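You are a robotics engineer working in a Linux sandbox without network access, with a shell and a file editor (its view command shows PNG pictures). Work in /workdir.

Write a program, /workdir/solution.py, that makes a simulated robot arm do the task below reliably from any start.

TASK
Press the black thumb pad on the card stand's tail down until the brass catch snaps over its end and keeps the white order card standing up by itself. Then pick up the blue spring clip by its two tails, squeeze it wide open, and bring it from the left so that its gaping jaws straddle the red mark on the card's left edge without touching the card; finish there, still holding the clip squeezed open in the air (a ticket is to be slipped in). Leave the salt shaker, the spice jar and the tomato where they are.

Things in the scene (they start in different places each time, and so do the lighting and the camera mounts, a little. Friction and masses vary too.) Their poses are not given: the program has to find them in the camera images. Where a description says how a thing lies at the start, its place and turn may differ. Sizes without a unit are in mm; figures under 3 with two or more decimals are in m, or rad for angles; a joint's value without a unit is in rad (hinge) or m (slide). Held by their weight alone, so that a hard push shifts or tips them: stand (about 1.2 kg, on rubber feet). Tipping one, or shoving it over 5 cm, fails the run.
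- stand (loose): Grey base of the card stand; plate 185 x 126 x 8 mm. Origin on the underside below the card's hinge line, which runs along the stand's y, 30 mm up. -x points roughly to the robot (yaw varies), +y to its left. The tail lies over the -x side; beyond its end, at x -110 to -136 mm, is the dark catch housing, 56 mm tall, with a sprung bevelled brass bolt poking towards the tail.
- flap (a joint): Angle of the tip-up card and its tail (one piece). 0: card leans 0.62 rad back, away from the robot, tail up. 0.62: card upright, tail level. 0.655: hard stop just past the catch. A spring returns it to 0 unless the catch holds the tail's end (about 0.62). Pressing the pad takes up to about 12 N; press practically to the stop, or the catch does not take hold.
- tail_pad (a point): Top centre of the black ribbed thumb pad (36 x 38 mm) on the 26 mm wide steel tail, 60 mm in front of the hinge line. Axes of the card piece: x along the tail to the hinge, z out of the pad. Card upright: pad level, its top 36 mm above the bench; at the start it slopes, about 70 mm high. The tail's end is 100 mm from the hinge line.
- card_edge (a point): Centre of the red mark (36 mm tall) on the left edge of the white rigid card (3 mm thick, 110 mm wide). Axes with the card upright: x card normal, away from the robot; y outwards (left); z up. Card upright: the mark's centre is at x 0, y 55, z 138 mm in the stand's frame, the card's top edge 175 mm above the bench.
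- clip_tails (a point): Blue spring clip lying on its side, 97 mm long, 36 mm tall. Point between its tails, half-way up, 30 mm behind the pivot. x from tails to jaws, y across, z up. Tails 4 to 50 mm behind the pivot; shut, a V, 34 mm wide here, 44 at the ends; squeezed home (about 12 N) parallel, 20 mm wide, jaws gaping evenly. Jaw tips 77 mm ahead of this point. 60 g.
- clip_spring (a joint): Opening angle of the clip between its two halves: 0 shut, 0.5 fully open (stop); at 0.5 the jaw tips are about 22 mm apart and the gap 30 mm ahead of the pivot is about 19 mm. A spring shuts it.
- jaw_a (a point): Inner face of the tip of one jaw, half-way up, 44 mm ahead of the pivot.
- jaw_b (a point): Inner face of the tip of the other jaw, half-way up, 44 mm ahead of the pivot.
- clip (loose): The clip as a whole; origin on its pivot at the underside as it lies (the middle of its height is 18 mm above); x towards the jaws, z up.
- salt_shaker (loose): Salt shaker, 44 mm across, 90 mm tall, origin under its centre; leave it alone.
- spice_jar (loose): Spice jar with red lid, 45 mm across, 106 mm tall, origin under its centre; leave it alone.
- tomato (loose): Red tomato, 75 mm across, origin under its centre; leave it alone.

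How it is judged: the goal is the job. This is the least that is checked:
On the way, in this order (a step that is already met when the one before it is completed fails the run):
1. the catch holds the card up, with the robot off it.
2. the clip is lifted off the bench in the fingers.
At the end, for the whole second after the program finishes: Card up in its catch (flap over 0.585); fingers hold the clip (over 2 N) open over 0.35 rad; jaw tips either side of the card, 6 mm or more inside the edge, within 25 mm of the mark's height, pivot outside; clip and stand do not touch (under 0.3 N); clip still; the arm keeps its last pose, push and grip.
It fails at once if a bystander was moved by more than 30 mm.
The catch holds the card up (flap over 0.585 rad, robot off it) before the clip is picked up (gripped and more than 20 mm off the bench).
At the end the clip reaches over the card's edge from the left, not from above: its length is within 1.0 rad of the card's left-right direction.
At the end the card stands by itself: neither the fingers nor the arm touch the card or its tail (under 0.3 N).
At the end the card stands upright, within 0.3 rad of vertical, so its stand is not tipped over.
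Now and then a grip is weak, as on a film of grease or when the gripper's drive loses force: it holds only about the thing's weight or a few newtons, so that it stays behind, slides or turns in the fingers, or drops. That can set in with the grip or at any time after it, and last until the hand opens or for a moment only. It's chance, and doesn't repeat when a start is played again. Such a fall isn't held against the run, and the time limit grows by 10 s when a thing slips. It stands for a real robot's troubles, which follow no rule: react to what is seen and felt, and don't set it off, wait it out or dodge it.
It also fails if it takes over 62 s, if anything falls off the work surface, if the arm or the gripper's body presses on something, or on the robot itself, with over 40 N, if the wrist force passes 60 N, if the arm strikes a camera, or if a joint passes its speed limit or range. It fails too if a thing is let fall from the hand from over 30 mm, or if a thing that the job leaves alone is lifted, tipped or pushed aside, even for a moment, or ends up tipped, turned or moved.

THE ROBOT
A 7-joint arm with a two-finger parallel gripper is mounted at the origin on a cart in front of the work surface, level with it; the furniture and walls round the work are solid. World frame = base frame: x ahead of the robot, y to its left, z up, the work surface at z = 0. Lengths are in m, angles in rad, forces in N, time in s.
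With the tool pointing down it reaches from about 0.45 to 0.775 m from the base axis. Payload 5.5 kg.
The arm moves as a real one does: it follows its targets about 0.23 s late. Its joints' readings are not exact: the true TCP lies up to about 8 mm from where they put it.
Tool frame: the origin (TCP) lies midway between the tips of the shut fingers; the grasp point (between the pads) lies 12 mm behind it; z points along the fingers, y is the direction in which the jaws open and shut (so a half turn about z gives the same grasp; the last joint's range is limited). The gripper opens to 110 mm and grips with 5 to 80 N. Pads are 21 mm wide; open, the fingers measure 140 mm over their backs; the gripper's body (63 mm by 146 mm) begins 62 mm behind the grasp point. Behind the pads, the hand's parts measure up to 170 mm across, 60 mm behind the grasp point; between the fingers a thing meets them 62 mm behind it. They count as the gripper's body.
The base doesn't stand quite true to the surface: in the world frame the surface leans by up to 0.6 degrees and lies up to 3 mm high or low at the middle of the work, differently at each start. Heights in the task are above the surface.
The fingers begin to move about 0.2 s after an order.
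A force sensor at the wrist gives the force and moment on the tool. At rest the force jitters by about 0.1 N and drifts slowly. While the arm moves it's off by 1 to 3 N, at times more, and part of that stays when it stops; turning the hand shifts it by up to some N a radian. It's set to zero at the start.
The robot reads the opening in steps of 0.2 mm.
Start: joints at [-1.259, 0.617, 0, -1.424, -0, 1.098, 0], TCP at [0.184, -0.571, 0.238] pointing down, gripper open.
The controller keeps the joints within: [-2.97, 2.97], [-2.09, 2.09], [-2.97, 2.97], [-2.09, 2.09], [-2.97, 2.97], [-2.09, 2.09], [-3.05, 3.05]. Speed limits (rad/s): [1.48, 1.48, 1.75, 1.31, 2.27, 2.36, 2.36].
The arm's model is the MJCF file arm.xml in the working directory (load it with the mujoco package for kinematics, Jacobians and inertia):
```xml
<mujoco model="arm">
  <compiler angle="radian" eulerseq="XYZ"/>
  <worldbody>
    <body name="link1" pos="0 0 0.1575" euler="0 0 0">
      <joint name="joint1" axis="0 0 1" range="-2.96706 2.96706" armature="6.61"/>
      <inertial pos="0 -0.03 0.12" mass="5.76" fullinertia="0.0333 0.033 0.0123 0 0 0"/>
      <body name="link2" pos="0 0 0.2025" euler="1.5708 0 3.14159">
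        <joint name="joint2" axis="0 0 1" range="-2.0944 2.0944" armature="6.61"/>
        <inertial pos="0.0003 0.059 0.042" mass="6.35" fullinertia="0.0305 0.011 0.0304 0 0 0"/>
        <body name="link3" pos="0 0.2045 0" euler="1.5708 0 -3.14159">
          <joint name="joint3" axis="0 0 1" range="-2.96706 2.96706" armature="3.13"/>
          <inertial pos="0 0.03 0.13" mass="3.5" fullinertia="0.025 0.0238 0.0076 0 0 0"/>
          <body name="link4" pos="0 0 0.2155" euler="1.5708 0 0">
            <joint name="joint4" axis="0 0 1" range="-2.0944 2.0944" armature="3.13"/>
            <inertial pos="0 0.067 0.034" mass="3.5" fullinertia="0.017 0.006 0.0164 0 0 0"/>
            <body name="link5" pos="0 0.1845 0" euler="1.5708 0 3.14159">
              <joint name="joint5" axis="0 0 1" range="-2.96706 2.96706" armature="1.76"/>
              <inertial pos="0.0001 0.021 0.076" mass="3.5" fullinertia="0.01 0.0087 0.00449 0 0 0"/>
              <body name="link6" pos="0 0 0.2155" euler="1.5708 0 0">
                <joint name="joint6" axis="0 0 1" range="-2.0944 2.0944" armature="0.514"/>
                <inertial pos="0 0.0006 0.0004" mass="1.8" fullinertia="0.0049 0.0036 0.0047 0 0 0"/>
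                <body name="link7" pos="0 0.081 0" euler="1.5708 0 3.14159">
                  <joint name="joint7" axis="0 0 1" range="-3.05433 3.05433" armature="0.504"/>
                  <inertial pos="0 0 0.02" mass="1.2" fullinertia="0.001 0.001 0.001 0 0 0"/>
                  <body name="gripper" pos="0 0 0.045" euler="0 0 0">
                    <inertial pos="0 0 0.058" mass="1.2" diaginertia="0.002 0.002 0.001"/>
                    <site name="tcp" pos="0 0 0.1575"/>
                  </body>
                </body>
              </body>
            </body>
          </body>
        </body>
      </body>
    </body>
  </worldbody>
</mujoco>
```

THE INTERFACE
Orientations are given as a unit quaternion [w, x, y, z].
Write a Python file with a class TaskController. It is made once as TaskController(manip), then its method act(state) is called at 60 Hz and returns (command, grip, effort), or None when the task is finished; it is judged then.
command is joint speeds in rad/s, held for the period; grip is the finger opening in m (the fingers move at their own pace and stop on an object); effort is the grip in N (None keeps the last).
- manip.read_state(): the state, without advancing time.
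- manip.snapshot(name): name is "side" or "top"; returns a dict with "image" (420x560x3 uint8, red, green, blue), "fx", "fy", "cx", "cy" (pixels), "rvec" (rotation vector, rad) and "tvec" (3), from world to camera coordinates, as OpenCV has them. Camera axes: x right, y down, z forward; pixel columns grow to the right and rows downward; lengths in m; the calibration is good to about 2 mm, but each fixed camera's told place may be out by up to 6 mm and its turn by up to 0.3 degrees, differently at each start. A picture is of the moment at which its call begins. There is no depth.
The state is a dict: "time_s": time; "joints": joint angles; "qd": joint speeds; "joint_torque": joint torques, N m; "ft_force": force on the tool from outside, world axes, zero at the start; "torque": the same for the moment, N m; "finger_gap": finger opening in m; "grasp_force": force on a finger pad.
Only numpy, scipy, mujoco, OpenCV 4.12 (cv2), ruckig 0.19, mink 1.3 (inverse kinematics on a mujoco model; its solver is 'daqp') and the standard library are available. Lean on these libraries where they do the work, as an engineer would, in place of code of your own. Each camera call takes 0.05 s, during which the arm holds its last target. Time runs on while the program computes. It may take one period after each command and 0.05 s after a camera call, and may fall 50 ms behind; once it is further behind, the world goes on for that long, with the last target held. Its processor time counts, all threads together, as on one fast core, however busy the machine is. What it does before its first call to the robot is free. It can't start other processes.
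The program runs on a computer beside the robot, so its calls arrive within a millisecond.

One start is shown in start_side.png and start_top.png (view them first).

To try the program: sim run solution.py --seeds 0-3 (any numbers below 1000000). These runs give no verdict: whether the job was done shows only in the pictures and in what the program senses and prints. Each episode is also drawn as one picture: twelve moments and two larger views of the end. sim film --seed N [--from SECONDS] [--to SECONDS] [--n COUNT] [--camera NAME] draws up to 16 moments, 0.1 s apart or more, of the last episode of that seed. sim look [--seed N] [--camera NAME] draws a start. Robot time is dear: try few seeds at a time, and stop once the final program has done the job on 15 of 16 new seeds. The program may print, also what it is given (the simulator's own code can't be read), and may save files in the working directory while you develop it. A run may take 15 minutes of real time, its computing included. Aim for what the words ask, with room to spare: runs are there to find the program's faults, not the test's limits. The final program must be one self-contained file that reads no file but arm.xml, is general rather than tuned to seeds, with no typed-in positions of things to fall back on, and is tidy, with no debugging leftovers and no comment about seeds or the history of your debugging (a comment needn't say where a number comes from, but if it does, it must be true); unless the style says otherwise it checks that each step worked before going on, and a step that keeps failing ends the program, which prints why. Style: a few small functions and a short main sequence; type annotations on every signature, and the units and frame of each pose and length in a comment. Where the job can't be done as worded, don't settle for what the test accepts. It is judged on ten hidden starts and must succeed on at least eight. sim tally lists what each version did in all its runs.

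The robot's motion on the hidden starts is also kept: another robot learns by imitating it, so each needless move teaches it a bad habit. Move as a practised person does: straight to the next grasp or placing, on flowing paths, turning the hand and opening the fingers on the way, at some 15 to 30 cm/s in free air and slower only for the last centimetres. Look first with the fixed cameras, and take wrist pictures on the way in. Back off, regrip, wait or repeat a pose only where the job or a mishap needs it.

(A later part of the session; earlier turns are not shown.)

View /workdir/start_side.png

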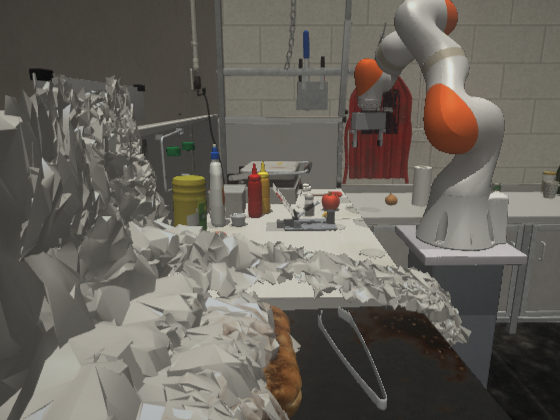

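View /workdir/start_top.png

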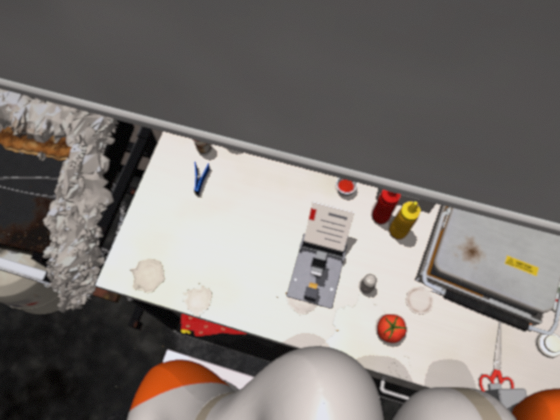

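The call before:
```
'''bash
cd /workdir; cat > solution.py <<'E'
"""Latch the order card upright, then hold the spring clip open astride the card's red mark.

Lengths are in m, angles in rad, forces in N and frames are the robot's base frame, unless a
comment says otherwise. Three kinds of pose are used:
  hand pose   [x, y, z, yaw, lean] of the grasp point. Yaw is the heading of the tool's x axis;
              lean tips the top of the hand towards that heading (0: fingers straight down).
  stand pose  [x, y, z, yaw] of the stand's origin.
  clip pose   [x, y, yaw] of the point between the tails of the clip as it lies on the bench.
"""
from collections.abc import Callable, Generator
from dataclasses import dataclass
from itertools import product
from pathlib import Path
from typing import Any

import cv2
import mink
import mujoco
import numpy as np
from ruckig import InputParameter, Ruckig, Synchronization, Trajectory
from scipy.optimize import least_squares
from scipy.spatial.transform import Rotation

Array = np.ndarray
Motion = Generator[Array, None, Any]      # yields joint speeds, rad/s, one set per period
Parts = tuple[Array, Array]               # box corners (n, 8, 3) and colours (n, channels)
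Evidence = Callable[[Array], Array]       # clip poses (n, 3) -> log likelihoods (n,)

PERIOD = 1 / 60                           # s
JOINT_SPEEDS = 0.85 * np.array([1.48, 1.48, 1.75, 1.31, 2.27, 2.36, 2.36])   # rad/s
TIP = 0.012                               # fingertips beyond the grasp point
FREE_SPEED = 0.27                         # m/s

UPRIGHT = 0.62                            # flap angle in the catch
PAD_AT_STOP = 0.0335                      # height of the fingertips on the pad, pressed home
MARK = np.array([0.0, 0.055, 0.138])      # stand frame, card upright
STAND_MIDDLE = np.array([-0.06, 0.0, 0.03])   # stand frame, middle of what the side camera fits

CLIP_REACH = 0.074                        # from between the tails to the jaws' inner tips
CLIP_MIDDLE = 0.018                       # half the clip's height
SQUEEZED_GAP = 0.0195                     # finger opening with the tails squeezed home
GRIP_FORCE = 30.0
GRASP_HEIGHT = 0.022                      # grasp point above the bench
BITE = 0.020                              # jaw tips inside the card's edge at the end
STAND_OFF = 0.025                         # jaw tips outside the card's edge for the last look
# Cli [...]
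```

View /workdir/pics/a.png

```text
00 [ 0.538 -0.03  -0.002 -0.074] [-4. 17. -1. -8.] [0.53  0.342 3.201] [0.002 0.001 0.024] [0.53  0.342] True 1.00 2.37 16.43
01 [ 0.642  0.077 -0.     0.197] [  4.  -8.  -0. -16.] [0.527 0.201 2.762] [0.001 0.001 0.027] [0.527 0.201] True 1.00 2.04 4.94
02 [ 0.536  0.034 -0.001 -0.213] [ 3. 27. -2. -3.] [0.597 0.171 2.268] [0.002 0.002 0.028] [0.597 0.171] True 1.00 2.67 8.92
03 [ 0.627 -0.002  0.     0.011] None [0.491 0.305 2.622] [0.002 0.001 0.026] [0.491 0.305] True 1.00 1.36 6.71
04 [ 0.605 -0.115 -0.002 -0.214] [11.  5. -2. -1.] [0.546 0.26  3.22 ] [0.002 0.006 0.108] [0.546 0.26 ] False 1.00 1.75 3.98
05 [ 0.553 -0.115 -0.    -0.112] [ 5. 16. -0. 14.] [0.431 0.163 2.475] [0.001 0.001 0.018] [0.431 0.163] True 1.00 2.65 6.68
06 [ 0.579 -0.114  0.003 -0.079] [ -4.  10.   3. -20.] [0.655 0.276 2.736] [0.003 0.006 0.117] [0.655 0.276] False 1.00 2.74 8.03
07 [ 0.504 -0.067  0.    -0.144] [  1.   2.   0. -12.] [0.525 0.312 3.404] [0.002 0.003 0.052] [0.525 0.312] True 1.00 1.81 1.30
08 [ 0.629 -0.018  0.001  0.104] [ -2. -21.   1. -30.] [0.501 0.225 2.993] [0.002 0.001 0.018] [0.501 0.225] True 1.00 1.73 3.70
09 [ 0.61  -0.029 -0.005  0.126] [-0. 28. -4. -0.] [0.671 0.214 3.361] [0.001 0.001 0.016] [0.671 0.214] True 1.00 1.91 3.62
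10 [ 0.6   -0.041 -0.    -0.183] [ 2. 14. -0. -2.] [0.5   0.196 3.557] [0.001 0.001 0.013] [0.5   0.196] True 1.00 2.72 3.16
11 [ 0.55  -0.15  -0.    -0.215] [22.  7. -0. 22.] [0.515 0.229 2.842] [0.001 0.001 0.025] [0.515 0.229] True 1.00 1.86 2.59
13 [ 0.644  0.008  0.001 -0.124] [-6. -4.  1. -4.] [0.435 0.313 2.841] [0.001 0.001 0.023] [0.435 0.313] True 1.00 2.21 2.64
20 [ 0.557  0.03   0.001 -0.022] None [0.597 0.254 3.009] [0.048 0.069 0.667] [0.567 0.194] False 0.34 1.22 1.89
21 [ 0.488 -0.085  0.001 -0.009] [-10.   3.   1.   5.] [0.641 0.217 3.116] [0.051 0.082 0.714] [0.644 0.176] False 0.21 1.74 2.75
22 [ 0.506 -0.168 -0.001  0.103] [ 1.  8. -1.  9.] [0.6   0.304 2.515] [0.029 0.052 0.972] [0.606 0.329] False 0.67 1.20 2.68
23 [ 0.564 -0.111  0.001 -0.195] [ 3.  9.  1. -2.] [0.638 0.225 2.819] [0.002 0.002 0.042] [0.638 0.225] True 1.00 2.51 2.87
25 [ 0.542 -0.156 -0.003 -0.075] [ 2. -1. -3. -7.] [0.513 0.266 3.263] [0.002 0.001 0.02 ] [0.513 0.266] True 1.00 2.04 2.16
28 [0.641 0.075 0.    0.093] [ -1.  -5.   0. -20.] [0.621 0.345 3.495] [0.001 0.001 0.018] [0.621 0.345] True 1.00 2.16 2.22
29 [ 0.54  -0.179 -0.001  0.172] [  7.  17.  -1. -59.] [0.577 0.384 3.365] [0.008 0.012 0.381] [0.577 0.384] False 0.96 1.78 1.97
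34 [ 0.545 -0.074 -0.001  0.095] [-1. 11. -1. -3.] [0.615 0.218 3.123] [0.067 0.061 0.793] [0.565 0.241] False 0.23 2.08 2.91
37 [ 0.514 -0.099 -0.001  0.098] [ -1. -13.  -1. -10.] [0.586 0.168 3.018] [0.029 0.078 1.035] [0.57  0.091] False 0.38 1.59 3.11
41 [ 0.598 -0.009 -0.     0.1  ] [  1. -45.  -0. -60.] [0.675 0.226 3.384] [0.001 0.001 0.017] [0.675 0.226] True 1.00 2.15 3.57
44 [ 0.575 -0.092  0.    -0.115] [-2. -2.  0. -6.] [0.609 0.24  3.131] [0.024 0.05  0.665] [0.609 0.24 ] False 0.46 1.94 3.71
47 [ 0.602  0.089 -0.004 -0.203] [-11.   5.  -4.  -4.] [0.638 0.277 3.439] [0.001 0.001 0.017] [0.638 0.277] True 1.00 2.14 3.82
50 [0.549 0.035 0.    0.206] [  6.  21.   0. -21.] [0.463 0.355 3.53 ] [0.004 0.006 0.12 ] [0.463 0.355] False 0.99 1.78 5.27
52 [ 0.575 -0.086  0.003 -0.284] [  0.  10.   3. -36.] [0.569 0.239 2.855] [0.001 0.001 0.023] [0.569 0.239] True 1.00 1.94 2.65
56 [ 0.597 -0.081  0.     0.084] [ -5.  15.   0. -17.] [0.556 0.344 3.996] [0.005 0.007 0.153] [0.556 0.344] False 1.00 1.61 2.05
58 [ 0.587 -0.015 -0.004  0.193] None [0.617 0.26  3.091] [0.058 0.072 0.665] [0.553 0.24 ] False 0.26 1.06 1.38
64 [ 0.606 -0.055 -0.001 -0.082] None [0.624 0.198 3.145] [0.057 0.079 0.666] [0.573 0.258] False 0.23 1.05 2.71
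65 [ 0.471 -0.129  0.003 -0.159] [ -5.  -1.   3. -18.] [0.572 0.254 2.854] [0.004 0.012 0.217] [0.572 0.254] False 0.98 2.32 2.58
66 [ 0.553  0.011 -0.003  0.03 ] [ 14.   3.  -3. -21.] [0.594 0.22  3.219] [0.064 0.058 0.669] [0.554 0.172] False 0.22 2.28 1.89
67 [ 0.586 -0.141 -0.     0.004] None [0.628 0.061 2.45 ] [0.008 0.029 1.154] [0.628 0.061] False 1.00 0.96 1.09
68 [ 0.511 -0.072 -0.002  0.084] [-11.  12.  -2.   8.] [0.629 0.226 3.156] [0.049 0.07  0.726] [0.593 0.278] False 0.22 1.14 2.76
69 [ 0.6   -0.022 -0.004 -0.113] None [0.423 0.218 3.854] [0.006 0.03  1.069] [0.423 0.218] False 1.00 1.16 2.31
70 [ 0.639 -0.017 -0.007  0.19 ] [ -1. -21.  -7. -31.] [0.494 0.329 2.588] [0.001 0.001 0.026] [0.494 0.329] True 1.00 2.46 2.51
[ 0.001  0.004 -0.001 -0.012] [0.007 0.015 0.002 0.018]
```

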